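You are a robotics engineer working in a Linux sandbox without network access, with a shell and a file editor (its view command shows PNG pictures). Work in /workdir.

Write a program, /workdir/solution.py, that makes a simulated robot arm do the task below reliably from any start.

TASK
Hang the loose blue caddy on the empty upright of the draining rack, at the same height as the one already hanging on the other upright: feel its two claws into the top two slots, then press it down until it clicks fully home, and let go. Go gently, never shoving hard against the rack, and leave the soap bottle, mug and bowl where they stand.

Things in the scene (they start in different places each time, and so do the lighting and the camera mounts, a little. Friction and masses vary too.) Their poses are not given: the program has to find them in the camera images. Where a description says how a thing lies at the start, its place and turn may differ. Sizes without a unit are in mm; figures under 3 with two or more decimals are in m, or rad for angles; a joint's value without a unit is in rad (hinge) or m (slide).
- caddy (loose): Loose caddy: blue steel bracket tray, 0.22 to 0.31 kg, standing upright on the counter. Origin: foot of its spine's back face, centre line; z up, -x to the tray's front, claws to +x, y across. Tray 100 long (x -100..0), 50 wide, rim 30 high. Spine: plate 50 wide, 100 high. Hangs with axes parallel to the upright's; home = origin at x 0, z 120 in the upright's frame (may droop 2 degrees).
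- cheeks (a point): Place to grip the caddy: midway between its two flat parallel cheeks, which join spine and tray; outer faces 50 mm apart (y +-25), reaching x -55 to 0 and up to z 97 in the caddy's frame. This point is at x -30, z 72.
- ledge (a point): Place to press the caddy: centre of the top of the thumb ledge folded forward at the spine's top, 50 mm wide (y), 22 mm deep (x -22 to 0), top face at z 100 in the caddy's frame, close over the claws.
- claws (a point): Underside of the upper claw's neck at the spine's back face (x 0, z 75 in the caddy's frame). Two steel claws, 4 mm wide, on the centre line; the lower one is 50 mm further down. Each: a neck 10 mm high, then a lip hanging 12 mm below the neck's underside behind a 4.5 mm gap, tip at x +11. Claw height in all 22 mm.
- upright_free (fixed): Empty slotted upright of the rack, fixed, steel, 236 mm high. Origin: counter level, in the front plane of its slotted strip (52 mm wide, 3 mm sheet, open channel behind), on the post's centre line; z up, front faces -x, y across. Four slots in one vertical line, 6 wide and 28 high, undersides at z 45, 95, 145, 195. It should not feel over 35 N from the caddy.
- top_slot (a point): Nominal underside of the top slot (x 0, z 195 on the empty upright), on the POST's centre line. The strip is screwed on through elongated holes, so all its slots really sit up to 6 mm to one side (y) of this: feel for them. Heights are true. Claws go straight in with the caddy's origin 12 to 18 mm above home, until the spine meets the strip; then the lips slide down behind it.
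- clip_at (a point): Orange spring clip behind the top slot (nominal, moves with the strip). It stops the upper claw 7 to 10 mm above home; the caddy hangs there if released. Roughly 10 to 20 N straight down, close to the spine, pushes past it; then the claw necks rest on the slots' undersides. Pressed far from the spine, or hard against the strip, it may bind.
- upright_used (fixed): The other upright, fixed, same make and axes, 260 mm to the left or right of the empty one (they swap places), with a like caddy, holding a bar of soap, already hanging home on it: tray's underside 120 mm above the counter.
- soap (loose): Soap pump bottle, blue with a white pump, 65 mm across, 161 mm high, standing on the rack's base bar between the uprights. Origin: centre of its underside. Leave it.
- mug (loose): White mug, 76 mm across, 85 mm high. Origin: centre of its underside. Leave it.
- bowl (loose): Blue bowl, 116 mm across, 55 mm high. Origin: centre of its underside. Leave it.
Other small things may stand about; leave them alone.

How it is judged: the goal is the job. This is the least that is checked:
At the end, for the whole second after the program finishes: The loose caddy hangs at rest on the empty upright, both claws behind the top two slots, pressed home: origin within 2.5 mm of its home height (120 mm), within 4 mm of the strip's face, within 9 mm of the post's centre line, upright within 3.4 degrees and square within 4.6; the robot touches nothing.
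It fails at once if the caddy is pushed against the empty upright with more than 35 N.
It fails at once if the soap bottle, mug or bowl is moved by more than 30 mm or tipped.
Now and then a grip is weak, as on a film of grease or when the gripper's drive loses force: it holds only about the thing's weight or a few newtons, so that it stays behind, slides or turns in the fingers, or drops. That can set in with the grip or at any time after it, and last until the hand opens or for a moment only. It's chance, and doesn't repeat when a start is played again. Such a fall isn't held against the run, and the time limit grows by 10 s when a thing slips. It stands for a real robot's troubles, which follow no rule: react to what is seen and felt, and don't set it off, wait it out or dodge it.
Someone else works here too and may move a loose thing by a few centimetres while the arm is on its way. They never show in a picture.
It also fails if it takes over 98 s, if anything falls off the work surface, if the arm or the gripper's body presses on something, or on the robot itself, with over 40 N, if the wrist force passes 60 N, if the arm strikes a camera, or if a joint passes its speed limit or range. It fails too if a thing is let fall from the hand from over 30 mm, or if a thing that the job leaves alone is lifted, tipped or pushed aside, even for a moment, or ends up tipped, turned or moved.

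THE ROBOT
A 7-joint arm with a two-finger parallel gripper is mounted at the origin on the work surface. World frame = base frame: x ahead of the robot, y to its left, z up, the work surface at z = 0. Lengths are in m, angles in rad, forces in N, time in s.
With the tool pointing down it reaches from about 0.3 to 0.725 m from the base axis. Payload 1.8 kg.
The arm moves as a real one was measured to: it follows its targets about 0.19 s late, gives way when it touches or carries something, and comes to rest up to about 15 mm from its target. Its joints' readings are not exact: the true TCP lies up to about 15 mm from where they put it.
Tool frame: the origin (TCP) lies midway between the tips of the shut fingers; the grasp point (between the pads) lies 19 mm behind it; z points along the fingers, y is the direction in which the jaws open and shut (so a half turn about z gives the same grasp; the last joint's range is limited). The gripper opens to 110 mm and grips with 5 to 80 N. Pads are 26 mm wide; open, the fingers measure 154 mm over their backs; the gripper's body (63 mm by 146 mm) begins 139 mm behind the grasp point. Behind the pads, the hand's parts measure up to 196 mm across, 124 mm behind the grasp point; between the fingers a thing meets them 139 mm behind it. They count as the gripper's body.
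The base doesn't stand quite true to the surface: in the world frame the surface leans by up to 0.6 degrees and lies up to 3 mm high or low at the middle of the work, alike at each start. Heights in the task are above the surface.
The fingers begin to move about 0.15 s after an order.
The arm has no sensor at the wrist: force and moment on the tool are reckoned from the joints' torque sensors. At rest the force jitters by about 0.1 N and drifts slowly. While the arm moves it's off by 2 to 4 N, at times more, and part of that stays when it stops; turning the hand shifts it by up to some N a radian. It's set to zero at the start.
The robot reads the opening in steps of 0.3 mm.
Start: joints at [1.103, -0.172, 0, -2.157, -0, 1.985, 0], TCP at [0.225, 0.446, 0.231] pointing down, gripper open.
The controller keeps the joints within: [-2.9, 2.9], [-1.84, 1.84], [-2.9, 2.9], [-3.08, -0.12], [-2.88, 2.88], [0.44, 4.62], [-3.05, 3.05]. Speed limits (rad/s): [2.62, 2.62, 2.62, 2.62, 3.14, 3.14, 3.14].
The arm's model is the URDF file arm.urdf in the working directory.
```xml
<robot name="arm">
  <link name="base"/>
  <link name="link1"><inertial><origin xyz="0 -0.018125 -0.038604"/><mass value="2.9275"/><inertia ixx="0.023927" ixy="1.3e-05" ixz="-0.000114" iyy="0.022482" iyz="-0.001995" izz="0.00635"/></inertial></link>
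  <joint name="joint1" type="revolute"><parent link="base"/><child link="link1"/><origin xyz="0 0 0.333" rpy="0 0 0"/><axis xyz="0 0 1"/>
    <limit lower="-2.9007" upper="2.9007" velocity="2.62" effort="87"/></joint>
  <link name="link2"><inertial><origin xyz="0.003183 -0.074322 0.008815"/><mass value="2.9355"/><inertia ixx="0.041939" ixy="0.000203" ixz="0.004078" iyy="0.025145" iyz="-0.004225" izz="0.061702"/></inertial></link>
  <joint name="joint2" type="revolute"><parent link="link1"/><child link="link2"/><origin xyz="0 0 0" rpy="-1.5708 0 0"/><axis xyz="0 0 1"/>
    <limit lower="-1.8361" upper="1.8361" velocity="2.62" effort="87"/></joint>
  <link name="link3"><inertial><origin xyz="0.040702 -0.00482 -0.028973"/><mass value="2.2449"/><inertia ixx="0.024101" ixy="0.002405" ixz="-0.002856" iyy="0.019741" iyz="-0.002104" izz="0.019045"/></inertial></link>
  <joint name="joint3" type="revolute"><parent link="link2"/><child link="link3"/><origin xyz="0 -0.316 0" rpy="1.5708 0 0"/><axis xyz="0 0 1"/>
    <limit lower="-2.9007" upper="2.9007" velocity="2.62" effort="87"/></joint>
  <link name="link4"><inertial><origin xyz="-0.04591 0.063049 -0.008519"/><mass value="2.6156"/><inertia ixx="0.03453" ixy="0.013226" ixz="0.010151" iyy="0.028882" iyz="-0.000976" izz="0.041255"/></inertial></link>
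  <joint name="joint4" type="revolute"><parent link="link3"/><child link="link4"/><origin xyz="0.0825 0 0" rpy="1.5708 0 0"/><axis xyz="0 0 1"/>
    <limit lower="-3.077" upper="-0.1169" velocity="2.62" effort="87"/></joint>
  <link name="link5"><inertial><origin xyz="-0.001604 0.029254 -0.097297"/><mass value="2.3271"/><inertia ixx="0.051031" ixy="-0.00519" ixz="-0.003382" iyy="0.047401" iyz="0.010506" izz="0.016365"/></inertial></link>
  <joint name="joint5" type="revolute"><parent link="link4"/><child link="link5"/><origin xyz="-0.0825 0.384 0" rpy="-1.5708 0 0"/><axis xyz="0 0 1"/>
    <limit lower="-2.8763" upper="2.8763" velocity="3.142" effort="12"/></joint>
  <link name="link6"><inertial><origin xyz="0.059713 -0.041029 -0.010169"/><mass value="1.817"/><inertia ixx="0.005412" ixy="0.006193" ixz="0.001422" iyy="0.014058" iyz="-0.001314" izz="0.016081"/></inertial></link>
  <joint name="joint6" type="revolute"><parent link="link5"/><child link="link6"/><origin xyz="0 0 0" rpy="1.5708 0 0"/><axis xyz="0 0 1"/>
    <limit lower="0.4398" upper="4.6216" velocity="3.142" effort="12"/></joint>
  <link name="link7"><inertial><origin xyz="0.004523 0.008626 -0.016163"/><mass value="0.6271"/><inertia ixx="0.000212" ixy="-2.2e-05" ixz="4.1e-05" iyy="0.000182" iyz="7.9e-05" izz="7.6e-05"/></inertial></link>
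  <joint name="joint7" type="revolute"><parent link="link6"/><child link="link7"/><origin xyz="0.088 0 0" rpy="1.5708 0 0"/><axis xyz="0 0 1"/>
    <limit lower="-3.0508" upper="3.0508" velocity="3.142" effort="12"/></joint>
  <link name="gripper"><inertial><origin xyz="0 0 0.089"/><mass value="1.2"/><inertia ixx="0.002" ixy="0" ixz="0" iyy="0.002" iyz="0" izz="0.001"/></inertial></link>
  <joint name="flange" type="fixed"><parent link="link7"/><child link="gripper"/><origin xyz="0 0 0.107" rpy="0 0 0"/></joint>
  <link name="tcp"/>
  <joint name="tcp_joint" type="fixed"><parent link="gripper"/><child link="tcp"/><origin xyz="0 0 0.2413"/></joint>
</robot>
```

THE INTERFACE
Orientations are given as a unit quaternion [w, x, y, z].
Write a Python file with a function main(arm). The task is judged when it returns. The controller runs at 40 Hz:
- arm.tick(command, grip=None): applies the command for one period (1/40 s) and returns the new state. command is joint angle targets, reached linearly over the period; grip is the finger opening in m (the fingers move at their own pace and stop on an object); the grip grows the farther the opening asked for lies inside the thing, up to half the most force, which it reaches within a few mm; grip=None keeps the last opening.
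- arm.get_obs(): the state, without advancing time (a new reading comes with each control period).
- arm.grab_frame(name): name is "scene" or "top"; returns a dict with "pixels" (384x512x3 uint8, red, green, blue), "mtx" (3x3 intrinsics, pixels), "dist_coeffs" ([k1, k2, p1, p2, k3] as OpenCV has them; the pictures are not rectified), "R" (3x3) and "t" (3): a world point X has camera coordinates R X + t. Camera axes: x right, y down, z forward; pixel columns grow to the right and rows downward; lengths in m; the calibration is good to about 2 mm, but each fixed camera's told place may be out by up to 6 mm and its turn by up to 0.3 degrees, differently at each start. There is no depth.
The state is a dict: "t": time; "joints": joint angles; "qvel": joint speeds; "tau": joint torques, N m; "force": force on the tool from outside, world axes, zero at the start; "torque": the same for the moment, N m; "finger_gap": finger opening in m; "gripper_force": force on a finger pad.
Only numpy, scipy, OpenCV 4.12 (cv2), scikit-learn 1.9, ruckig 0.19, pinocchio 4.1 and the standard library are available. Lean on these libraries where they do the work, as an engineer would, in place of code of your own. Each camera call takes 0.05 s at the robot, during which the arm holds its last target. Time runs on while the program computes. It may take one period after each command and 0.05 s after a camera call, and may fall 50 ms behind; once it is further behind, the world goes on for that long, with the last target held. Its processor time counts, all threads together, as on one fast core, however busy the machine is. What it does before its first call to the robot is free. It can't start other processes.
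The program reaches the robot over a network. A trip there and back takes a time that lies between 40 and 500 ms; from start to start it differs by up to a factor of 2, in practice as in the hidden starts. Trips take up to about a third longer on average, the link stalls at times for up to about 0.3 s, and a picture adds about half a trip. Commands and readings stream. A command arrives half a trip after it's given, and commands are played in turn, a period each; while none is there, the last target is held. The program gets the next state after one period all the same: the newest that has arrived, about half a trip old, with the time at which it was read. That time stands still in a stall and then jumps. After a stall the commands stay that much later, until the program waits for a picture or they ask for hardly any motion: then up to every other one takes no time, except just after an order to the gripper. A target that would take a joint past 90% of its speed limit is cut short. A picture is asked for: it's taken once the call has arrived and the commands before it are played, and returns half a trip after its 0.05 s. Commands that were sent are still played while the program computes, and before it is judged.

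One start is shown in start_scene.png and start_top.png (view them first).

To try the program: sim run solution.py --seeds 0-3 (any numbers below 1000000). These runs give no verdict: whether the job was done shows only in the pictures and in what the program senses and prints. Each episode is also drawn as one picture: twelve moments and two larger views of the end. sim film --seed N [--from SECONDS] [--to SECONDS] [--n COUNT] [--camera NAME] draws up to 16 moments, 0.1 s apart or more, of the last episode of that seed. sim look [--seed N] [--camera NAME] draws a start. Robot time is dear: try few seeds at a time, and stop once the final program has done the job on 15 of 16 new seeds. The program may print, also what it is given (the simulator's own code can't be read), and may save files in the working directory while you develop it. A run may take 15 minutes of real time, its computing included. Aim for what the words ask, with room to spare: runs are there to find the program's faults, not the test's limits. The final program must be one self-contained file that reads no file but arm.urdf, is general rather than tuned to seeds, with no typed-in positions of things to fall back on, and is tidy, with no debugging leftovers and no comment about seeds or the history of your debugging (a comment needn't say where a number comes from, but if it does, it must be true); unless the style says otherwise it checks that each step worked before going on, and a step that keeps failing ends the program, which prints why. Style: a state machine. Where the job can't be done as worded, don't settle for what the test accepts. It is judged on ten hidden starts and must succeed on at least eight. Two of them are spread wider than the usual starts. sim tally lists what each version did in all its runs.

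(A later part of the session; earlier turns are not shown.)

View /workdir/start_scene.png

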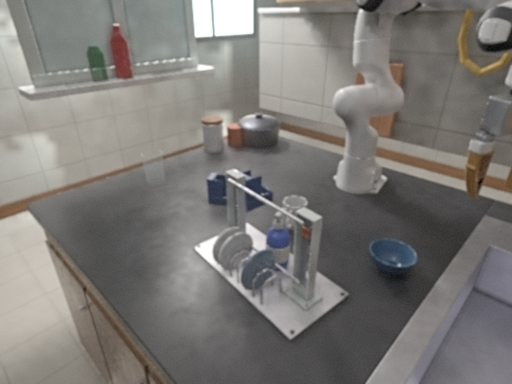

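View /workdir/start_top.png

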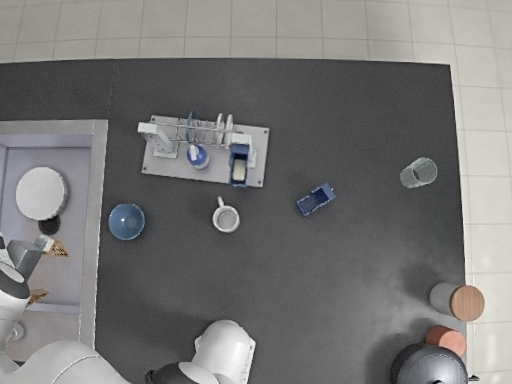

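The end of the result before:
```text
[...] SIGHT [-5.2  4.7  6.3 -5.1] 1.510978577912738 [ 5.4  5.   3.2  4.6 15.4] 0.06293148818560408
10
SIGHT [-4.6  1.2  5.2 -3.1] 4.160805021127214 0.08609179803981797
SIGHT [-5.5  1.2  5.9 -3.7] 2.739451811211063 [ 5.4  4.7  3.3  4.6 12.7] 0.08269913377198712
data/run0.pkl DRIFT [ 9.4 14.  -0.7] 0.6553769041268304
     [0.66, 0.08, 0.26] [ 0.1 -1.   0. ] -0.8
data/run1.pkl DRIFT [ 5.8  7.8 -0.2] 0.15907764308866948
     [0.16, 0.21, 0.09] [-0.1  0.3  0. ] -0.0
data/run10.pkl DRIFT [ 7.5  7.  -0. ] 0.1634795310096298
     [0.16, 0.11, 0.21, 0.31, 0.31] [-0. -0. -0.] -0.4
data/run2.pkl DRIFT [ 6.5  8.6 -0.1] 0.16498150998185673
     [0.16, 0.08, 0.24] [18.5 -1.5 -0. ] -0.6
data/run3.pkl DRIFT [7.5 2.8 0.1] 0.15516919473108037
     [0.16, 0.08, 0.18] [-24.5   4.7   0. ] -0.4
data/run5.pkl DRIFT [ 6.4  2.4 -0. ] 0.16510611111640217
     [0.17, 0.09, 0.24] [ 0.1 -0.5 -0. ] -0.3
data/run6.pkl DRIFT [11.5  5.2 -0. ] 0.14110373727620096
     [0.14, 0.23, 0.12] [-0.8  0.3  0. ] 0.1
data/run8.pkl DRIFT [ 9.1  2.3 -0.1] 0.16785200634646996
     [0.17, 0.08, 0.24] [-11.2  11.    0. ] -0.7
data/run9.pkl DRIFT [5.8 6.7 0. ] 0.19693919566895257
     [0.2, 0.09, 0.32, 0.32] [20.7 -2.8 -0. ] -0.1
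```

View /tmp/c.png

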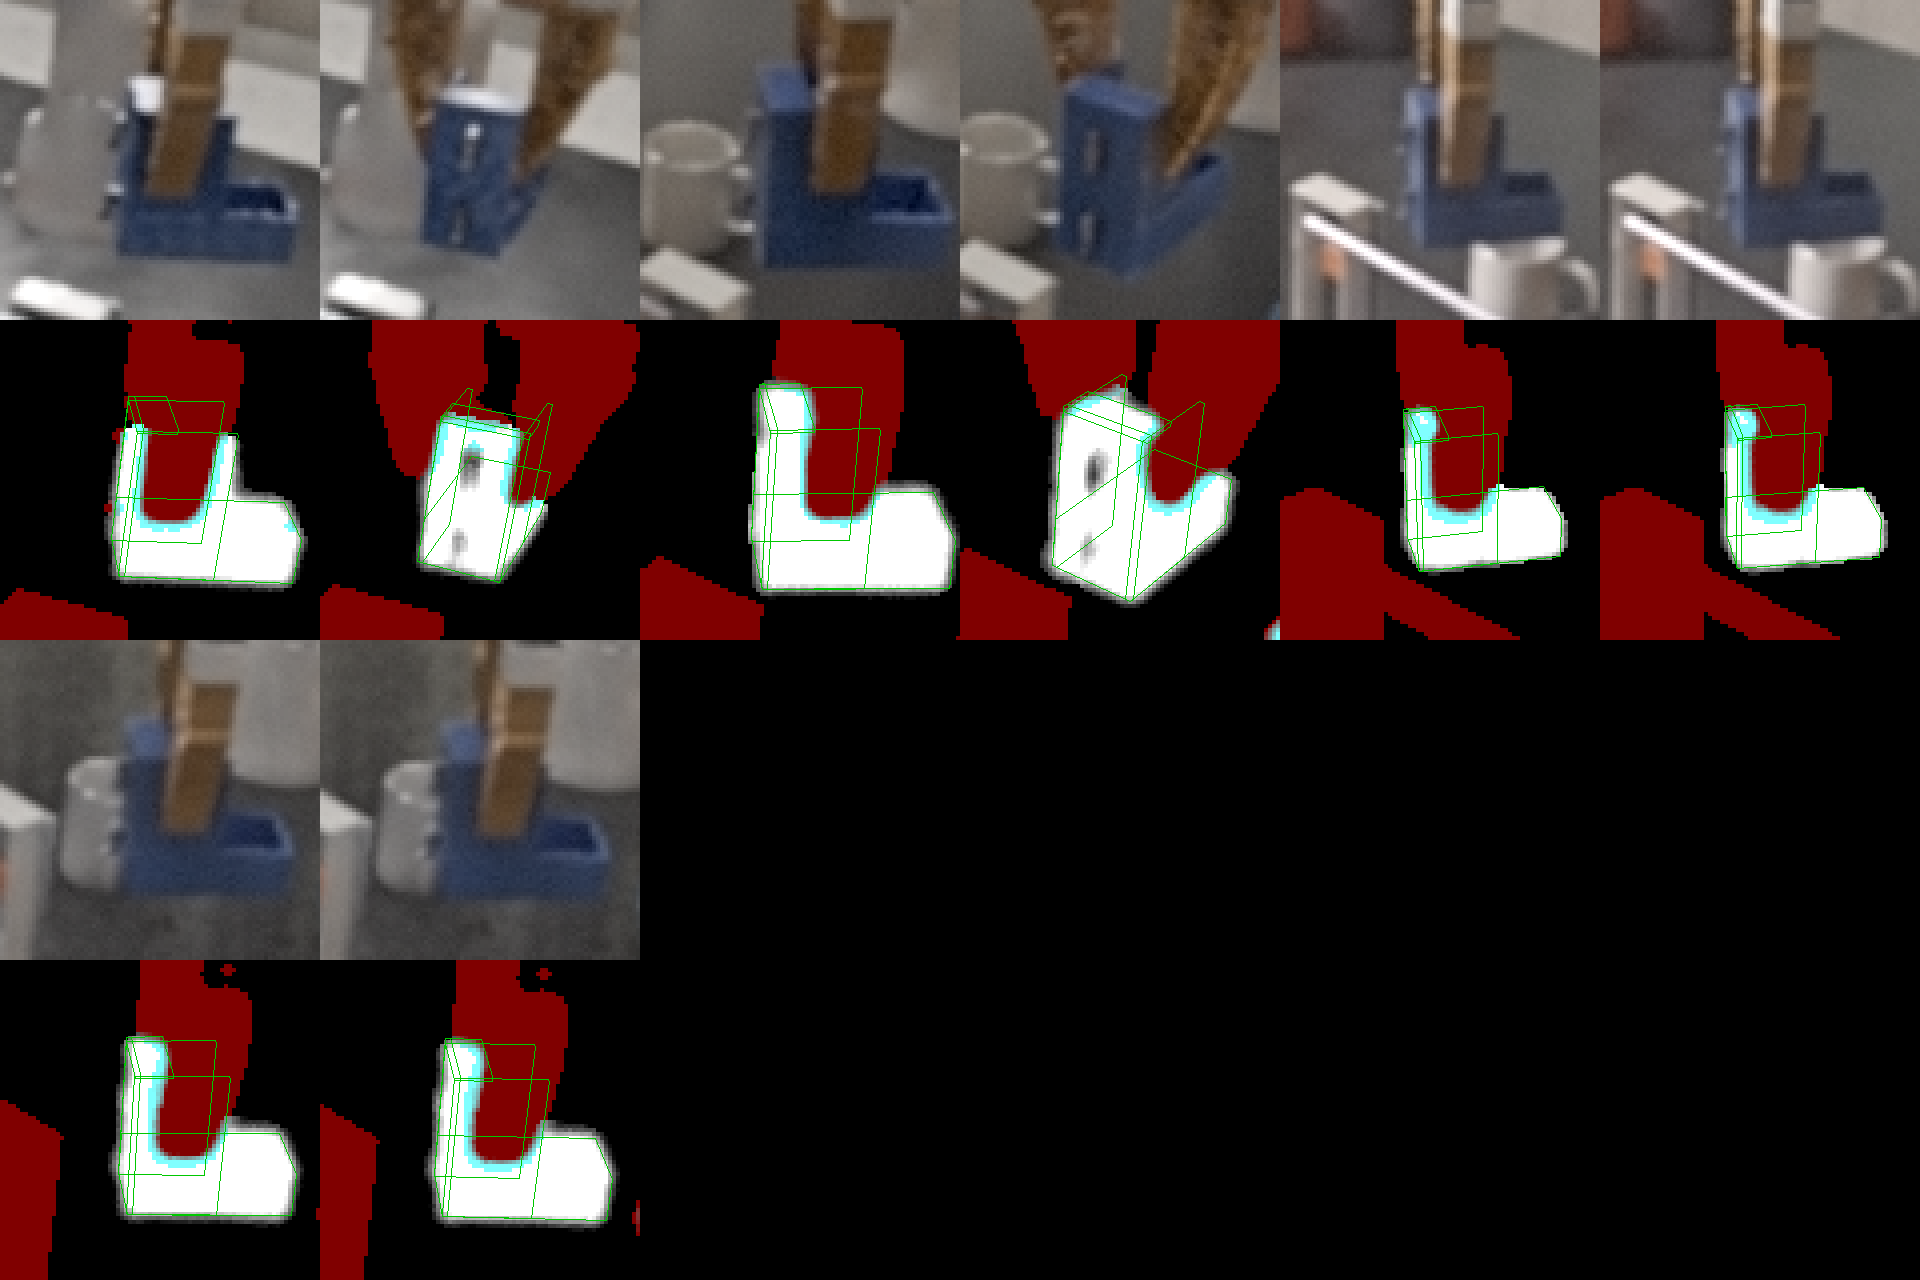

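```bash
cd /workdir; python - <<'E'
exec(open('dev/ed.py').read())
rep('PLATE_TOP = 9.5','PLATE_TOP = 7.2');rep('236.8','234.5');rep('blue, 0.13)','blue, 0.11)')
save()
E
python dev/th.py; bash dev/go.sh 6,10,4,7,11 | grep -v -e ' s  \(survey\|search\|insert\|seat\|press\|release\|verify\)' -e drawn
```

```text
0 [-1.3 -1.7  1.7 -1.4] 0.07  hung [1.7 1.1 0. ] 0.09 -85.3
1 [ 2.4 -0.3 -0.2  0.8] 0.11  hung [ 0.3 -0.5  0.3] 0.18 144.9
2 [-2.5  0.6 -0.5  0.5] 0.1  hung [ 1.7  0.9 -0.3] 0.09 -25.5
3 [-0.  -0.1  0.5 -0.6] 0.13  hung [ 3.2 11.3 -1.6] 0.27 -48.1
4 [ 0.7 -0.2  2.2 -1.8] 0.13  hung [0.3 0.5 0. ] 0.09 176.2
5 [-0.4 -0.6  0.6 -1. ] 0.1  hung [0.8 1.1 0.1] 0.08 -82.6
6 [ 5.6 -0.9  0.7  0.8] 0.13  hung [1.  0.9 0.1] 0.11 150.3
7 [-2.9 -2.3  2.5  1.1] 0.1  hung [2.3 2.2 0. ] 0.11 -70.1
8 [-0.8 -0.5  0.2  0.7] 0.1  hung [ 1.8  3.1 -0.2] 0.17 -79.7
9 [-0.2 -0.2 -0.8 -0.6] 0.09  hung [ 3.2 -1.5  0.4] 0.44 -144.3
10 [-0.1  0.6  1.7 -1.5] 1.0  hung [2.  0.9 0.1] 0.13 67.0
11 [-0.2  0.9 -0.  -0.8] 0.11  hung [3.3 3.7 0.7] 0.1 38.7
seed 6: ran (50.97 s, 1.29 s of it while the program computed)
  peaks (forces smoothed over 0.04 s; joint_speed as a share of its limit): {'wrist_N': 13.68, 'joint_speed': 0.56}
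  printed:
      0.4 s  look
    DRIFT [12.7  5.1  0.2] 0.14711177593656546
      6.9 s  grasp
    STAY [ 8.5 -1.6] [1.1 1.3] 0.10336881867986818
     12.0 s  turn
     14.8 s  look
    DRIFT [11.4  4.6 -0. ] 0.15024685838452065
     17.3 s  grasp
    STAY [ 6.7 -1.7] [1.1 1.2] 0.08889722475049931
     23.2 s  carry
     28.4 s  sight
    SIGHT [-3.8  4.1  2.2 -4. ] 3.3470268496069964 0.08080431823808369
    SIGHT [-6.6  7.   3.8 -1.7] 1.2616496514123443 [ 4.7  4.3  3.3  2.8 17.6] 0.07622527684673729
     30.4 s  touch
    TOUCH [  6.7 -14.1 217.9  -1.8  73.8   0.4] [6.6 5.6 3.9]
    SLOT [  8.1   9.3 218.9  -3.4  68.6  -2.6]
    SEATED [ 17.8  11.  221.5 -34.5   4.6  -1.6] 10.617988293768645
    PRESSED [ 15.9  10.9 202.  -35.5  24.6  -2. ] -1.8747146471339848 15.75 [-0.5 -0.5 11.4]
    TUGGED [ 16.2  10.9 202.7 -35.7  23.8  -1.5] -0.204758774299367
    HANG [-0.1  2.9  0.5 -2.8] [ 0.7  1.8  1.9 14.3] 0.13514937598561944
     49.3 s  the caddy hangs home
    data/r_09386773.pkl
seed 10: ran (38.33 s, 1.34 s of it while the program computed)
  peaks (forces smoothed over 0.04 s; joint_speed as a share of its limit): {'wrist_N': 14.65, 'joint_speed': 0.49}
  printed:
      0.3 s  look
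    DRIFT [ 8.2  7.1 -0.1] 0.16805898301227465
      7.0 s  grasp
    STAY [ 2.6 -4.3] [8.5 7.6] 1.0
     12.8 s  carry
     17.6 s  sight
    SIGHT [-4.   2.7  3.3 -3.5] 3.404311678272016 0.09282269591439336
    SIGHT [-5.3  5.   4.3 -1.8] 2.065728921630017 [ 4.6  3.6  3.4  2.  14.1] 0.06971318916593788
     19.6 s  touch
    TOUCH [  5.8 -13.6 217.8  -0.9  72.6  -0.3] [5.8 4.2 3.8]
    SLOT [  7.    3.8 218.5  -1.1  69.3  -3.5]
    SEATED [ 16.1   5.3 222.2   2.5   3.4  -2.6] 10.03667886190424
    PRESSED [ 15.    5.  203.2  -2.1  20.2  -2.2] -0.541566904218832 16.049999999999997 [ 0.9  0.1 10.4]
    TUGGED [ 15.2   5.1 204.   -1.3  20.2  -2.2] -0.21159227461452038
    HANG [-0.   2.3 -0.  -8.9] [ 0.7  1.5  1.8 13.2] 0.08549300648482443
     36.7 s  the caddy hangs home
    data/r_04980816.pkl
seed 4: ran (42.54 s, 1.07 s of it while the program computed)
  peaks (forces smoothed over 0.04 s; joint_speed as a share of its limit): {'wrist_N': 14.33, 'joint_speed': 0.52}
  printed:
      0.3 s  look
    DRIFT [5.3 5.9 0.1] 0.16873090473981248
      7.5 s  grasp
    STAY [ 0.9 -1.4] [1.2 1.3] 0.12033356011560675
     12.8 s  carry
     19.3 s  sight
    SIGHT [-3.9  3.   3.5 -3.6] 2.9126488293155464 0.09534404490558071
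    SIGHT [-6.5  7.2  5.2  0.6] 2.1786460970862596 [ 4.4  3.2  3.2  1.5 11.3] 0.07370879453842127
     21.5 s  touch
    TOUCH [ 11.5 -14.1 220.6  -1.5  73.4  -0.6] [11.4  7.5  7.3]
    SLOT [ 12.7   9.3 222.7   1.2  66.7  -2.2]
    SEATED [ 22.1  10.6 223.2 -18.2   4.9   4.9] 10.476342951203396
    PRESSED [ 20.4  10.5 204.4 -22.2  21.8   6.9] -2.8881486303747037 15.899999999999999 [0.5 1.5 8. ]
    TUGGED [ 20.4  10.8 204.8 -20.3  21.8   6.1] -0.054446446918633706
    HANG [ 0.   1.5  0.2 -6.8] [ 0.7  1.2  1.8 12.5] 0.09766562522770073
     40.9 s  the caddy hangs home
    data/r_09087056.pkl
seed 7: ran (38.78 s, 1.5 s of it while the program computed)
  peaks (forces smoothed over 0.04 s; joint_speed as a share of its limit): {'wrist_N': 14.2, 'joint_speed': 0.39}
  printed:
      0.4 s  look
    DRIFT [ 6.4  7.6 -0.1] 0.156998647609763
      7.2 s  grasp
    STAY [ 4.7 -3.3] [1.1 1.1] 0.09399487860887089
     12.2 s  carry
     18.2 s  sight
    SIGHT [-2.8 -1.   6.  -0.6] 0.5895424596117604 0.0605803014363821
    SIGHT [-4.1  0.7  5.5  1.8] 1.048043658364376 [4.7 2.1 2.9 1.  9.6] 0.1192682638724092
     20.6 s  touch
    TOUCH [ 10.3 -13.6 218.9  -1.3  73.5  -1.2] [10.2  4.   5.6]
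    SLOT [ 11.5  -0.5 221.2   0.6  67.8  -3.1]
    SEATED [ 20.9   0.9 222.3   4.7  10.2   0.4] 10.444499033614951
    PRESSED [ 18.6   0.6 202.7  -1.8  29.8   1.1] -2.8678678279547287 16.049999999999997 [-1.3 -1.8 15.1]
    TUGGED [ 18.9   0.9 204.2   0.1  29.4   0.4] -0.2766178874214417
    HANG [-0.   3.7  1.3 -1.5] [ 0.7  1.6  2.9 17. ] 0.1391750206823252
     37.2 s  the caddy hangs home
    data/r_08941267.pkl
seed 11: ran (35.92 s, 0.97 s of it while the program computed)
  peaks (forces smoothed over 0.04 s; joint_speed as a share of its limit): {'wrist_N': 13.03, 'joint_speed': 0.34}
  printed:
      0.3 s  look
    DRIFT [6.  0.8 0.1] 0.17388998961318813
      7.0 s  grasp
    STAY [ 0.9 -0.5] [1.1 1.3] 0.11789344651675003
     12.9 s  carry
     17.5 s  sight
    SIGHT [-2.6  3.1 -0.1 -2.7] 4.209846899390795 0.08675107694332355
    SIGHT [-6.2  4.9  1.2 -0.8] 2.0817738280794256 [ 4.3  4.7  3.4  3.  15.9] 0.08227847469401321
     19.5 s  touch
    TOUCH [  3.3 -13.8 216.3  -1.   72.1  -0.1] [3.2 3.4 2.3]
    SLOT [  4.7  -1.7 216.9  -1.6  68.8  -3.4]
    SEATED [ 13.9  -0.2 219.5   1.2   6.6  -4.5] 10.281040249548935
    PRESSED [ 11.9  -0.5 200.2  -2.   25.3  -2.9] -2.0439997165235533 14.850000000000001 [-0.9 -0.7 10. ]
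    TUGGED [ 12.2  -0.5 201.   -1.5  23.7  -1.7] -0.3846785633616241
    HANG [-0.1  1.6  0.5 -2.9] [ 0.7  2.   2.2 13.6] 0.1026129471958777
     34.4 s  the caddy hangs home
    data/r_07798265.pkl
5 run
```

```bash
cd /workdir; python - <<'E'
exec(open('dev/ed.py').read())
between('    def touch(self)','    def insert(self)','''    def touch(self):
        """Touch the strip on the bar below the top slot, which settles what the camera could not see: the depth."""
        robot = self.robot
        self.feel, aim, z = None, shifted(self.upright, -self.drift), ENTRY_HEIGHT + CLAW_TIP[2] - 13 * MM
        claw = aim * pose([-15 * MM, 0, z], pitch=LEAN)
        if not robot.move(self.holding(claw * pose(-CLAW_TIP)), speed=0.2, stop_force=12):
            return self.divert("back_out", "the caddy met something")
        robot.settle(1.5 * MM, least=0.4)
        feel = self.feel = Feeler(robot, aim, self.in_hand)
        for t in clock(3.6):
            feel.step([34 * MM, 0, z, 0, LEAN, 0])
            if t > 0.9 and feel.anchor[0] - feel.now[0] > 8 * MM and feel.moved(0.2)[0] < 0.5 * MM:
                break
        else:
            return self.divert("back_out", "the strip was not felt")
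        for _ in clock(0.6):
            feel.step([FREE, 0, z, 0, LEAN, 0], [FEEL_FORCE, 0, 0])
        self.strip_x = feel.now[0]
        error = self.drift_covariance[0] / self.drift_covariance[0, 0] * self.strip_x
        self.drift = self.drift - self.upright.rotation @ error
        self.post_y, self.home_z = error[1], HOME_HEIGHT + CLAW_TIP[2] + error[2]
        print("TOUCH", feel.now / MM, error / MM)
        return "search"

    def search(self):
        """Slide the upper claw across the strip until it dips into the slot."""
        feel, z = self.feel, self.home_z + ENTRY_HEIGHT - HOME_HEIGHT
        y = self.post_y - SWEEP
        for t in clock(3.5):
            feel.step([self.strip_x - 3 * MM, y, z, 0, LEAN, 0])
            if np.abs(feel.now[1:3] - [y, z]).max() < 1 * MM:
                break
        for t in clock(2):
            feel.step([self.strip_x + 2 * MM if t < 0.4 else FREE, y, z, 0, LEAN, 0], [FEEL_FORCE * (t >= 0.4), 0, 0])
            if t > 0.8 and feel.moved(0.3)[0] < 0.2 * MM:
                break
        start = len(feel.trail) - 1
        for self.way, rise in ((1, 0), (-1, 4 * MM), (1, -5 * MM)):
            while self.way * (feel.now[1] - self.post_y) < SWEEP + 1.5 * MM:
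                y += self.way * 5 * MM * DT
                feel.step([FREE, y, z + rise, 0, LEAN, 0], [FEEL_FORCE, self.way, 0])
                lately = np.median([past[0] for past in feel.trail[start:][-50:]])
                if feel.now[0] > min(lately + 0.8 * MM, self.strip_x + 2.5 * MM) or abs(y - feel.now[1]) > 14 * MM:
                    self.strip_x = min(lately, self.strip_x + 1 * MM)
                    return "insert"
            y = feel.anchor[1] = feel.now[1]
        return self.divert("back_out", "no slot was felt")

''')
rep('''        self.aim = shifted(self.upright, -self.drift - axes @ x[:3])
''','''        self.drift = self.drift + axes @ x[:3]
''')
rep('self.aim_covariance = to','self.drift_covariance = to')
rep('''        self.slot_y = feel.now[1] - self.middle[1]
        self.home_z = self.entry_z - ENTRY_HEIGHT + HOME_HEIGHT
''','''        self.slot_y = feel.now[1] - self.post_y
''')
between('''        if -8 * MM < above < 8''','    def release','''        self.pressed = -8 * MM < above < 9.5 * MM and pulled < 3.5 * MM and not self.bad_grip
        if self.pressed:
            return "release"
        if above < 9.5 * MM or self.bad_grip:
            self.robot.relax()
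            seen = self.hanging_height(self.view("scene"))
            if seen and -5 * MM < seen[0] < 11 * MM:
                return self.divert("release", "the fingers slid, but the caddy hangs on the upright")
        return self.divert("back_out", "the claws are not hooked")

''')
between('''        height, doubt = seen''','    def regrip','''        return self.judge(*seen)

    def judge(self, height, doubt):
        """What was felt decides where the camera is in doubt."""
        if height < 4 * MM + (doubt if self.pressed else -doubt):
            return "done"
        return self.divert("regrip", f"the caddy seems to hang {height / MM:.0f} mm high")

''')
rep('''        robot = self.robot
        self.in_hand = pose(GRASP_POINT)''','''        robot = self.robot
        if robot.time > self.deadline - 14:
            raise Failure("no time is left to press again")
        self.in_hand = pose(GRASP_POINT)''')
rep('''        robot.move(shifted(tool, [0, 0, 0.12]), shifted(tool, [0, 0, 0.075]))
''','''        robot.move(shifted(tool, [0, 0, 0.11]), shifted(tool, [0, 0, 0.075]))
        robot.wait(0.2)
''')
rep('''        self.entry_z, self.home_z = self.feel.now[2] + 7 * MM, self.feel.now[2] - 8.5 * MM
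        self.strip_x = self.feel.now[0] - CLAW_TIP[0]
''','''        self.home_z = self.feel.now[2] - 8 * MM
''')
rep('''            feel.rest_force, x = robot.force - self.upright.rotation @ np.clip(feel.load, -5, 5), feel.now[0]
''','''            feel.most_load, x = np.inf, feel.now[0]
''')
rep("    MOST_LOAD = 27.0\n","");rep("self.MOST_LOAD","self.most_load");rep("        self.rest_force = robot.force\n","        self.rest_force, self.most_load = robot.force, 27.0\n")
between('''        here = robot.fk(robot.target)
        if np.linalg.norm((tool''','def main(','''        here = robot.fk(robot.target)
        if np.linalg.norm((tool.translation - here.translation)[:2]) > 0.05:
            over = shifted(tool, [0, 0, CARRY_HEIGHT])
            way = [shifted(here, [0, 0, max(over.translation[2] - here.translation[2], 0)]),
                   self.lane_entry(here.translation), self.lane_entry(self.caddy.translation)]
            robot.move(*way, over, shifted(tool, [0, 0, 0.07]), speed=0.45)
        robot.wait(0.2)
        for _ in range(2):      # the second go makes sure that a stop was the counter and not noise
            if robot.move(shifted(tool, [0, 0, -10 * MM]), speed=0.08, stop_force=7):
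                robot.wait(0.3)
                break
        self.let_go(OPEN, 0.085)
        return "look"

    def recover(self):
        """Clear the cameras' view and find out where the caddy is."""
        robot = self.robot
        self.let_go(AJAR, max(TRAVEL_HEIGHT - robot.tool.translation[2], 0.01))
        robot.move(at_height(self.park, TRAVEL_HEIGHT), speed=0.6)
        robot.wait(0.2)
        top = self.view("top")
        seen = self.hanging_height(self.view("scene"), top)
        if seen:
            return self.judge(*seen)
        self.caddy = self.find_caddy(top)
        if self.caddy is None:
            raise Failure("the caddy is not to be seen standing upright")
        return "look"


''')
rep('''def place(frame''','''def at_height(frame, z):
    return shifted(frame, [0, 0, z - frame.translation[2]])


def place(frame''')
rep("way = [shifted(place_, [0, 0, 0.29 - place_.translation[2]]) for place_ in (here, tool) if far]","way = [at_height(here, TRAVEL_HEIGHT), at_height(tool, TRAVEL_HEIGHT)] if far else []")
rep("spot[2] = 0.28","spot[2] = TRAVEL_HEIGHT")
rep("shifted(above, [0, 0, here.translation[2] - above.translation[2]])","at_height(above, here.translation[2])")
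rep("shifted(here, [0, 0, max(over.translation[2] - here.translation[2], 0)])","at_height(here, max(over.translation[2], here.translation[2]))")
rep("CARRY_HEIGHT = 150 * MM\n","TRAVEL_HEIGHT = 290 * MM        # of the fingertips, clear of the rack\nCARRY_HEIGHT = 150 * MM         # of the caddy's underside, clear of the things on the counter\n")
rep("MOST_VISITS = 4","MOST_VISITS = 5")
rep("        self.bad_grip = False\n        self.free","        self.bad_grip = self.pressed = False\n        self.free")
between('    def in_lane','    def sighting(','''    def lane_entry(self, point):
        """The tool pose where the way from a point joins the lane along the rack, wide of the rack's ends."""
        y, wide = self.rack.actInv(point)[1], 2 * UPRIGHT_Y + 30 * MM
        if abs(y) > wide:
            y = np.copysign(max(0.8 * abs(y), wide), y)
        return self.holding(self.rack * pose([LANE, y, CARRY_HEIGHT]))

''')
rep("self.in_lane(0), self.sighting_poses()[0])","self.lane_entry(self.upright.translation),\n                        self.sighting_poses()[0])")
rep('def hanging_height(self, scene):','def hanging_height(self, scene, top=None):')
rep("How far above home the scene camera sees the caddy on the upright, and how surely; None if not there.","How far above home the caddy is seen on the upright, and the doubt of that; None if it is not there.")
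rep('''        x, covariance, mismatch = fit_outline([self.sighting(scene, shapes_at)], np.zeros(4), [0.7 * MM, 4 * MM, 10 * MM, 1 * DEG])
''','''        sightings = [self.sighting(scene, shapes_at)]
        if top:
            sightings.append(Sighting(top, top.blue, shapes_at, lambda p: ~at(top.teal, p)))
        x, covariance, mismatch = fit_outline(sightings, np.zeros(4), [0.7 * MM, 4 * MM, 10 * MM, 1 * DEG], 6)
''')
between('    def caddy_stayed','    def grasp(self','''    def bearing_of_caddy(self):
        """Where across its line of sight the scene camera sees the standing caddy, and the doubt of that."""
        scene, shapes = self.view("scene"), place(self.caddy, CADDY)
        sighting = self.sighting(scene, lambda x: shapes + scene.mount.rotation[:, :2] @ x)
        x, covariance, mismatch = fit_outline([sighting], np.zeros(2), [20 * MM] * 2, 12)
        print("STAY", x / MM, np.sqrt(np.diag(covariance)) / MM, mismatch)
        return x, np.sqrt(np.diag(covariance)) if mismatch < 0.3 else np.inf

''')
rep('''        tool = self.grasp_pose()
        awkward''','''        before, doubt_before = self.bearing_of_caddy()
        tool = self.grasp_pose()
        awkward''')
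rep('''        if not self.caddy_stayed():
''','''        after, doubt_after = self.bearing_of_caddy()
        if np.any(np.abs(after - before) > 4 * MM + 2 * np.hypot(doubt_before, doubt_after)):
''')
rep("mismatch > 0.2 or abs(x[4]) > 7 * DEG","mismatch > 0.25 or abs(x[4]) > 8 * DEG");rep("(mismatch < 0.2))","(mismatch < 0.25))")
save()
w=open('dev/wrap.txt').read()
w=w.replace("        st=s.a.tick(c,g);","        g=s.fault(g);st=s.a.tick(c,g);").replace("    def get_obs(s): return s.a.get_obs()","""    def get_obs(s): return s.a.get_obs()
    t0=None;over=False
    def fault(s,g):
        if not FAULT or s.over: return g
        st,delay,opening,dur=FAULT;t=s.job.robot.time
        if s.t0 is None and s.job.state==st: s.t0=t
        if s.t0 is None or t<s.t0+delay: return g
        if g>.06 or t>s.t0+delay+dur: s.over=True;return g
        return opening""")
open('dev/wrap.txt','w').write(w)
open('dev/go.sh','w').write(open('dev/go.sh').read().replace('> dev/logged.py;','> dev/logged.py; echo "FAULT=${2:-None}" >> dev/logged.py;').replace('| tee /tmp/out.txt',"| tee /tmp/out.txt | grep -v -e drawn -e data/r_ | sed -E 's/([0-9]\\.[0-9]{2})[0-9]+/\\1/g;s/ \\(forces smoothed[^)]*\\)//' | tr -s ' ' | tr '\\n' '|' | sed 's/seed /\\n\\nseed /g'"))
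E
bash dev/go.sh 12-17
```

```bash
cd /workdir; cat dev/go.sh; cat /tmp/out.txt | head -30; ls data
```

```text
seed 6: ran (50.97 s, 1.29 s of it while the program computed)
  peaks (forces smoothed over 0.04 s; joint_speed as a share of its limit): {'wrist_N': 13.68, 'joint_speed': 0.56}
  printed:
      0.0 s  survey
      0.4 s  look
    DRIFT [12.7  5.1  0.2] 0.14711177593656546
      6.9 s  grasp
    STAY [ 8.5 -1.6] [1.1 1.3] 0.10336881867986818
     12.0 s  turn
     14.8 s  look
    DRIFT [11.4  4.6 -0. ] 0.15024685838452065
     17.3 s  grasp
    STAY [ 6.7 -1.7] [1.1 1.2] 0.08889722475049931
     23.2 s  carry
     28.4 s  sight
    SIGHT [-3.8  4.1  2.2 -4. ] 3.3470268496069964 0.08080431823808369
    SIGHT [-6.6  7.   3.8 -1.7] 1.2616496514123443 [ 4.7  4.3  3.3  2.8 17.6] 0.07622527684673729
     30.4 s  touch
    TOUCH [  6.7 -14.1 217.9  -1.8  73.8   0.4] [6.6 5.6 3.9]
     35.9 s  search
     41.5 s  insert
    SLOT [  8.1   9.3 218.9  -3.4  68.6  -2.6]
     42.7 s  seat
    SEATED [ 17.8  11.  221.5 -34.5   4.6  -1.6] 10.617988293768645
     44.4 s  press
    PRESSED [ 15.9  10.9 202.  -35.5  24.6  -2. ] -1.8747146471339848 15.75 [-0.5 -0.5 11.4]
    TUGGED [ 16.2  10.9 202.7 -35.7  23.8  -1.5] -0.204758774299367
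     47.4 s  release
     49.2 s  verify
    HANG [-0.1  2.9  0.5 -2.8] [ 0.7  1.8  1.9 14.3] 0.13514937598561944
e1_6407.pkl
e2.pkl
run0.pkl
run1.pkl
run10.pkl
run11.pkl
run2.pkl
run3.pkl
run4.pkl
run5.pkl
run6.pkl
run7.pkl
run8.pkl
run9.pkl
s0.pkl
s1.pkl
s10.pkl
s11.pkl
s2.pkl
s3.pkl
s4.pkl
s5.pkl
s6.pkl
s7.pkl
s8.pkl
s9.pkl
```

```bash
cd /workdir; cat > dev/go.sh <<'E'
cd /workdir; cat solution.py dev/wrap.txt > dev/logged.py; echo "FAULT=${2:-None}" >> dev/logged.py
sim run dev/logged.py --seeds $1 > /tmp/out.txt; cat /tmp/out.txt >> data/all.txt
grep -v -e drawn -e data/r_ /tmp/out.txt | sed -E 's/([0-9]\.[0-9]{2})[0-9]+/\1/g;s/ \(forces smoothed[^)]*\)//' | tr -s ' ' | tr '\n' '|' | sed 's/seed /\n\nseed /g'
python - <<'P'
import re,os
for s,n in re.findall(r'seed (\d+): .*?(data/r_\d+.pkl)',open('/tmp/out.txt').read(),re.S): os.replace(n,f'data/run{s}.pkl')
P
E
bash dev/go.sh 12-17
```

```text


seed 12: ran (42.73 s, 1.29 s of it while the program computed)| peaks: {'wrist_N': 14.28, 'joint_speed': 0.38}| printed:| 0.0 s survey| 0.4 s look| DRIFT [ 4.5 5.8 -0.2] 0.17| 7.8 s grasp| STAY [-2.5 6.7] [1.2 1.2] 0.47| STAY [-4.6 9.8] [1.2 1.4] 0.50| 13.3 s carry| 19.8 s sight| SIGHT [-2.1 -1.9 3.7 0.1] 0.84 0.07| SIGHT [-5.4 2.9 2.7 6.6] 1.46 [ 4.8 2.6 2.9 1.4 11.5] 0.07| 22.1 s touch| TOUCH [ 8.8 0.2 199.6 -1.5 78.9 -0.5] [8.8 4.2 4.7]| 27.0 s search| 33.0 s insert| SLOT [ 9.4 -1.1 219.7 -0.7 68.8 -2.9]| 34.2 s seat| SEATED [ 19.2 0.9 218.7 -23.5 7.1 -1.6] 10.73| 36.0 s press| PRESSED [ 16.9 1. 199.9 -27.2 25.1 1.2] -4.76 16.65 [-1.4 -1.1 13.1]| TUGGED [ 17. 1.2 200.5 -25.1 25.5 0.8] -0.08| 39.2 s release| 41.0 s verify| HANG [-0. 2.7 0.7 -1. ] [ 0.7 1.4 2.7 17.3] 0.29| 41.1 s the caddy hangs home|

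seed 13: ran (41.85 s, 1.18 s of it while the program computed)| peaks: {'wrist_N': 13.47, 'joint_speed': 0.47}; upsets: ['caddy was moved 32 mm at 6.3 s']| printed:| 0.0 s survey| 0.3 s look| DRIFT [6.1 6.5 0. ] 0.17| 7.5 s grasp| STAY [4. 1.9] [2. 1.4] 0.10| STAY [3.8 2.1] [2. 1.5] 0.11| 13.5 s carry| 19.3 s sight| SIGHT [-4.3 4.7 2.4 -4.6] 3.13 0.07| SIGHT [-7.5 7.9 2.7 -0.3] 2.34 [ 4.4 3.8 3.3 2.1 13.2] 0.06| 21.4 s touch| TOUCH [ 7.6 0.5 199.6 -2.1 86.2 0.7] [7.6 6.2 5.2]| 27.6 s search| 33.2 s insert| SLOT [ 8.1 2.2 219.6 -0.5 68.5 -3.6]| 33.6 s seat| SEATED [ 17.2 3.3 221.1 0.9 5.5 3.8] 10.17| 35.3 s press| PRESSED [ 15.3 3.4 201.8 -2.2 23.5 4.6] -3.40 14.85 [-1.8 0.6 13.2]| TUGGED [ 15.6 3.5 202.7 -1.4 22.6 2.9] -0.32| 38.1 s release| 40.0 s verify| HANG [-0. 1.7 -1.1 -2.2] [ 0.7 1.7 2.2 13.8] 0.07| 40.0 s the caddy hangs home|

seed 14: ran (37.3 s, 1.12 s of it while the program computed)| peaks: {'wrist_N': 13.07, 'joint_speed': 0.38}| printed:| 0.0 s survey| 0.3 s look| DRIFT [ 6.4 10.7 -0.2] 0.15| 6.9 s grasp| STAY [ 5.4 -14.7] [1.9 3.4] 1.0| STAY [ 9.1 -12.8] [2.9 3.4] 1.0| 12.2 s carry| 15.5 s sight| SIGHT [-1.2 0.2 2. -0.8] 0.56 0.06| SIGHT [-2.9 3.9 2.2 3. ] 0.15 [ 4.8 4. 3.2 2.7 18.4] 0.06| 17.5 s touch| TOUCH [ 4.6 -0. 201.4 2. 84.3 -0.2] [4.6 3.6 2.6]| 22.7 s search| 28.8 s insert| SLOT [ 5. 2. 216.7 -3.7 69.9 -3.8]| 29.0 s seat| SEATED [ 14.9 4.2 219.8 -9.4 8.6 -0. ] 10.76| 30.8 s press| PRESSED [ 13.2 4.5 199.7 -7.4 28.9 -0.9] -2.89 15.75 [-0.2 0.8 10.9]| TUGGED [ 13.2 4.3 200.6 -8.7 29.4 -1.9] -0.04| 33.8 s release| 35.5 s verify| HANG [-0.1 2.6 -2.6 0.9] [ 0.7 1.8 2.2 14.8] 0.12| 35.6 s the caddy hangs home|

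seed 15: ran (39.13 s, 0.97 s of it while the program computed)| peaks: {'wrist_N': 15.65, 'joint_speed': 0.52}| printed:| 0.0 s survey| 0.4 s look| DRIFT [6.8 4.1 0. ] 0.15| 7.4 s grasp| STAY [0.1 0.3] [19. 8.2] 1.0| STAY [0.1 0.3] [19. 8.2] 1.0| 13.1 s carry| 16.9 s sight| SIGHT [-3.7 3.9 -2. -3.6] -0.89 0.08| SIGHT [-6.1 4.3 -2.5 -1.8] -0.50 [ 4.3 5.3 3.2 3.8 18.3] 0.08| 19.3 s touch| TOUCH [ 3.3 -1. 200.8 -1.2 78.1 0.3] [3.3 4.1 2.1]| 23.9 s search| 30.1 s insert| SLOT [ 4. 4.1 216.7 -2.8 68.7 -4. ]| 30.4 s seat| SEATED [ 13.3 5.2 218.2 -3.3 5.1 2.6] 10.28| 32.1 s press| PRESSED [ 11.4 5.5 198.1 -2.2 24.8 5.5] -4.04 16.65 [-3.8 -0.9 17.4]| TUGGED [ 11.7 5.4 199.3 -1.8 24. 4.7] -0.25| 35.3 s release| 37.2 s verify| HANG [-0.1 1.8 -3. -2.5] [ 0.7 2.4 2.2 14.6] 0.09| 37.3 s the caddy hangs home|

seed 16: ran (44.32 s, 1.08 s of it while the program computed)| peaks: {'wrist_N': 14.36, 'joint_speed': 0.57}; upsets: ['caddy was moved 20 mm at 5.9 s']| printed:| 0.0 s survey| 0.4 s look| DRIFT [6.3 4.7 0. ] 0.17| 7.5 s grasp| STAY [3.6 3.3] [1.7 1.4] 0.14| STAY [2.9 3.8] [1.9 1.5] 0.14| 14.7 s carry| 21.2 s sight| SIGHT [-5.7 4.6 1.8 -5.4] 2.76 0.08| SIGHT [-9.3 8. 1.9 -1. ] 1.86 [ 4.3 3.6 3.6 1.9 13.7] 0.07| 23.3 s touch| TOUCH [ 6.6 -0. 200.7 -1.7 79.9 0.2] [6.6 5.1 5. ]| 28.6 s search| 34.9 s insert| SLOT [ 7.1 4.5 219.8 -1.2 67.9 -3.1]| 35.9 s seat| SEATED [ 16.8 5.7 220.9 -20.9 6.2 -4.5] 10.70| 37.6 s press| PRESSED [ 15.1 5.6 201.2 -24.8 24.8 -6.5] -3.78 16.35 [-1.1 0.4 11.9]| TUGGED [ 15.4 5.7 201.9 -24.6 24.4 -6.4] -0.25| 40.8 s release| 42.6 s verify| HANG [-0. 0.6 -1.1 -5.8] [ 0.7 1.5 2.2 13.8] 0.06| 42.7 s the caddy hangs home|

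seed 17: ran (37.37 s, 0.9 s of it while the program computed)| peaks: {'wrist_N': 13.51, 'joint_speed': 0.43}| printed:| 0.0 s survey| 0.3 s look| DRIFT [7.9 6.6 0.1] 0.14| 6.6 s grasp| STAY [1.1 3.9] [1.1 1.5] 0.13| STAY [1.1 3.6] [1.1 1.6] 0.13| 12.6 s carry| 16.2 s sight| SIGHT [-0.3 4.4 -3.3 -1.5] 2.90 0.08| SIGHT [-2.5 6. -3.1 0. ] 1.57 [ 4.5 5.2 3. 3.7 16.5] 0.08| 18.1 s touch| TOUCH [ 1.7 -1.1 200.4 0.3 78.5 -0. ] [1.7 2.1 1.1]| 22.5 s search| 29.1 s insert| SLOT [ 2.6 4.4 215.1 -3.1 68.6 -4.3]| 29.2 s seat| SEATED [ 11.5 6.8 218.4 -4. 3.9 -4. ] 10.22| 30.9 s press| PRESSED [ 10.2 7. 198.9 -0.9 20.8 -3.9] -2.10 15.75 [ 2. -0.3 13.6]| TUGGED [ 10.1 6.8 199.9 -1.2 20.8 -3.2] 0.10| 33.9 s release| 35.7 s verify| HANG [-0.2 3.6 0.6 -1. ] [ 0.7 2.3 2.1 14.3] 0.11| 35.8 s the caddy hangs home|6 run|
```

```bash
cd /workdir; python - <<'E'
exec(open('dev/ed.py').read())
rep('ENTRY_HEIGHT = 135 * MM','ENTRY_HEIGHT = 133.5 * MM')
rep("if above < -8 * MM or","if above < -9 * MM or");rep("= -8 * MM < above","= -9 * MM < above")
save()
w=open('dev/wrap.txt').read()
w=w.replace("opening,dur=FAULT","opening,dur,s.hide=FAULT").replace("over=False","over=False;hide=False").replace("        s.log.append(dict(st,","        s.log.append(dict(st,",1).replace(")));return st",")))\n        return dict(st,gripper_force=40) if s.hide else st")
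open('dev/wrap.txt','w').write(w)
E
bash dev/go.sh 14 "('carry',2.3,.056,.35,1)" ; bash dev/go.sh 17 "('press',0.9,.0498,99,1)"; bash dev/go.sh 13 "('touch',3,.0498,99,1)"; bash dev/go.sh 15 "('carry',1.5,.0495,99,0)"; ls -t pics | head -4
```

```text


seed 14: ran (21.6 s, 0.96 s of it while the program computed)| peaks: {'wrist_N': 5.74, 'joint_speed': 0.38}| printed:| 0.0 s survey| 0.3 s look| DRIFT [ 6.3 10.7 -0.2] 0.14| 6.8 s grasp| STAY [ 6.1 -14.6] [2. 3.3] 1.0| STAY [ 9.1 -12.7] [2.9 3.4] 1.0| 12.1 s carry| the caddy has left the fingers| 15.1 s recover| HANG [ 0.2 -1.3 -8.7 -18.6] [ 0.6 0.8 1.6 12.2] 1.28| Stopped: the caddy is not to be seen standing upright|1 run|

seed 17: ran (48.03 s, 1.26 s of it while the program computed)| peaks: {'wrist_N': 19.47, 'joint_speed': 0.43}| printed:| 0.0 s survey| 0.3 s look| DRIFT [8. 6.2 0. ] 0.14| 7.0 s grasp| STAY [1.8 3.6] [1.1 1.5] 0.14| STAY [1.8 3.5] [1.1 1.6] 0.14| 13.0 s carry| 16.6 s sight| SIGHT [-0.3 4.5 -3.5 -1.5] 3.12 0.09| SIGHT [-2.7 6.4 -3.1 0.3] 1.76 [ 4.5 5.2 3. 3.7 16.7] 0.08| 18.5 s touch| TOUCH [ 2.1 -1. 198.6 -0.1 78.3 0.4] [2.1 2.6 1.3]| 22.6 s search| 29.0 s insert| SLOT [ 2.8 4. 213.4 -3.2 68.9 -4.1]| 29.2 s seat| SEATED [ 11.9 6.1 217.3 -4.2 5.4 -5. ] 10.17| 30.9 s press| PRESSED [ 8.5 6.5 191.3 -1.9 32.3 -4.2] -9.46 18.45 [ 4.8 -0.9 11. ]| TUGGED [ 6.1 6.5 182.3 -1.6 45.6 -3.2] 2.43| HANG [-0.1 1.6 2.5 2.9] [ 0.7 3. 2.9 16. ] 0.11| the fingers slid, but the caddy hangs on the upright| 34.5 s release| 36.5 s verify| HANG [-0.2 4.1 6.5 0.2] [ 0.7 2.3 2.1 14.1] 0.09| the caddy seems to hang 6 mm high| 36.6 s regrip| 40.9 s press| PRESSED [ 8.1 -7.3 203.7 -0.4 8.9 -5. ] -0.40 20.25 [ 1.8 -3.5 13.5]| TUGGED [ 8.7 -7.5 205.1 -0.8 7.3 -4.6] -0.53| 44.6 s release| 46.4 s verify| HANG [-0.2 4.3 0.2 0.6] [ 0.7 2.3 2.1 14.6] 0.10| 46.5 s the caddy hangs home|1 run|

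seed 13: ran (53.65 s, 1.46 s of it while the program computed)| peaks: {'wrist_N': 10.67, 'joint_speed': 0.47}; upsets: ['caddy was moved 32 mm at 6.3 s']| printed:| 0.0 s survey| 0.3 s look| DRIFT [6. 6.7 0. ] 0.16| 7.5 s grasp| STAY [3.8 1.9] [1.9 1.4] 0.10| STAY [3.7 2. ] [2. 1.4] 0.10| 13.5 s carry| 19.4 s sight| SIGHT [-4.4 4.4 1.8 -4.5] 3.62 0.08| SIGHT [-7. 6.8 2.4 -1.5] 2.64 [ 4.3 3.9 3.4 2.1 13.3] 0.06| 21.5 s touch| TOUCH [ 12.2 0.6 200.7 -0.4 70.4 -0.3] [12.2 10. 8.5]| 27.6 s search| 32.7 s insert| SLOT [ 24.5 1.5 224.2 1.7 56.7 1. ]| 32.7 s seat| SEATED [ 31.4 2.3 225.5 4.5 4.2 3.3] 18.25| the spine did not meet the strip| 34.4 s back_out| 38.9 s sight| SIGHT [-3.3 -5.8 -4.5 0.6] -3.86 1.68| the caddy is not held as it should be| 39.8 s put_down| 49.4 s look| DRIFT [ 5.1 5.6 -0. ] 0.16| 51.4 s grasp| STAY [-18.2 -1.1] [1. 1.] 1.23| Stopped: the caddy stands where the hand cannot get at it|1 run|

seed 15: ran (57.2 s, 1.14 s of it while the program computed)| peaks: {'wrist_N': 14.58, 'joint_speed': 0.52}| printed:| 0.0 s survey| 0.4 s look| DRIFT [ 7.6 5. -0.2] 0.16| 7.2 s grasp| STAY [-0.4 -0.4] [12. 5.8] 1.0| STAY [-0.8 -0.8] [8. 5.7] 1.0| 12.6 s carry| the grip has gone weak| 14.5 s put_down| 21.8 s look| DRIFT [ 5.8 5. -0.1] 0.15| 23.5 s grasp| STAY [-2.4 3.3] [11.8 5.4] 1.0| STAY [-3.2 2.5] [9.8 4.8] 1.0| 28.5 s carry| 32.3 s sight| SIGHT [-4. 2.8 -0.1 -3.5] -0.72 0.08| SIGHT [-8. 4.8 -2.4 0. ] -0.12 [ 4.4 5.3 3.2 3.9 19.3] 0.10| 34.3 s touch| TOUCH [ 3. -1.9 199. -3.4 86. 1. ] [3. 3.5 1.8]| 39.7 s search| 47.9 s insert| SLOT [ 3.4 5.1 214.8 -5.6 68.5 -3. ]| 48.9 s seat| SEATED [ 13.2 6.5 216.5 -30.7 6.2 3.5] 10.76| 50.6 s press| PRESSED [ 11.5 6.6 196.5 -33.3 25.9 7.2] -5.24 15.60 [-1.3 0.8 11.3]| TUGGED [ 11.7 6.6 197.4 -34.3 25.9 9.8] -0.14| 53.6 s release| 55.4 s verify| HANG [-0. 1. -2.4 -4.1] [ 0.7 2.3 2.1 14.4] 0.08| 55.5 s the caddy hangs home|1 run|film_41_15.png
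film_40_13.png
film_39_17.png
film_38_14.png
```

View /workdir/pics/film_38_14.png

View /workdir/pics/film_40_13.png

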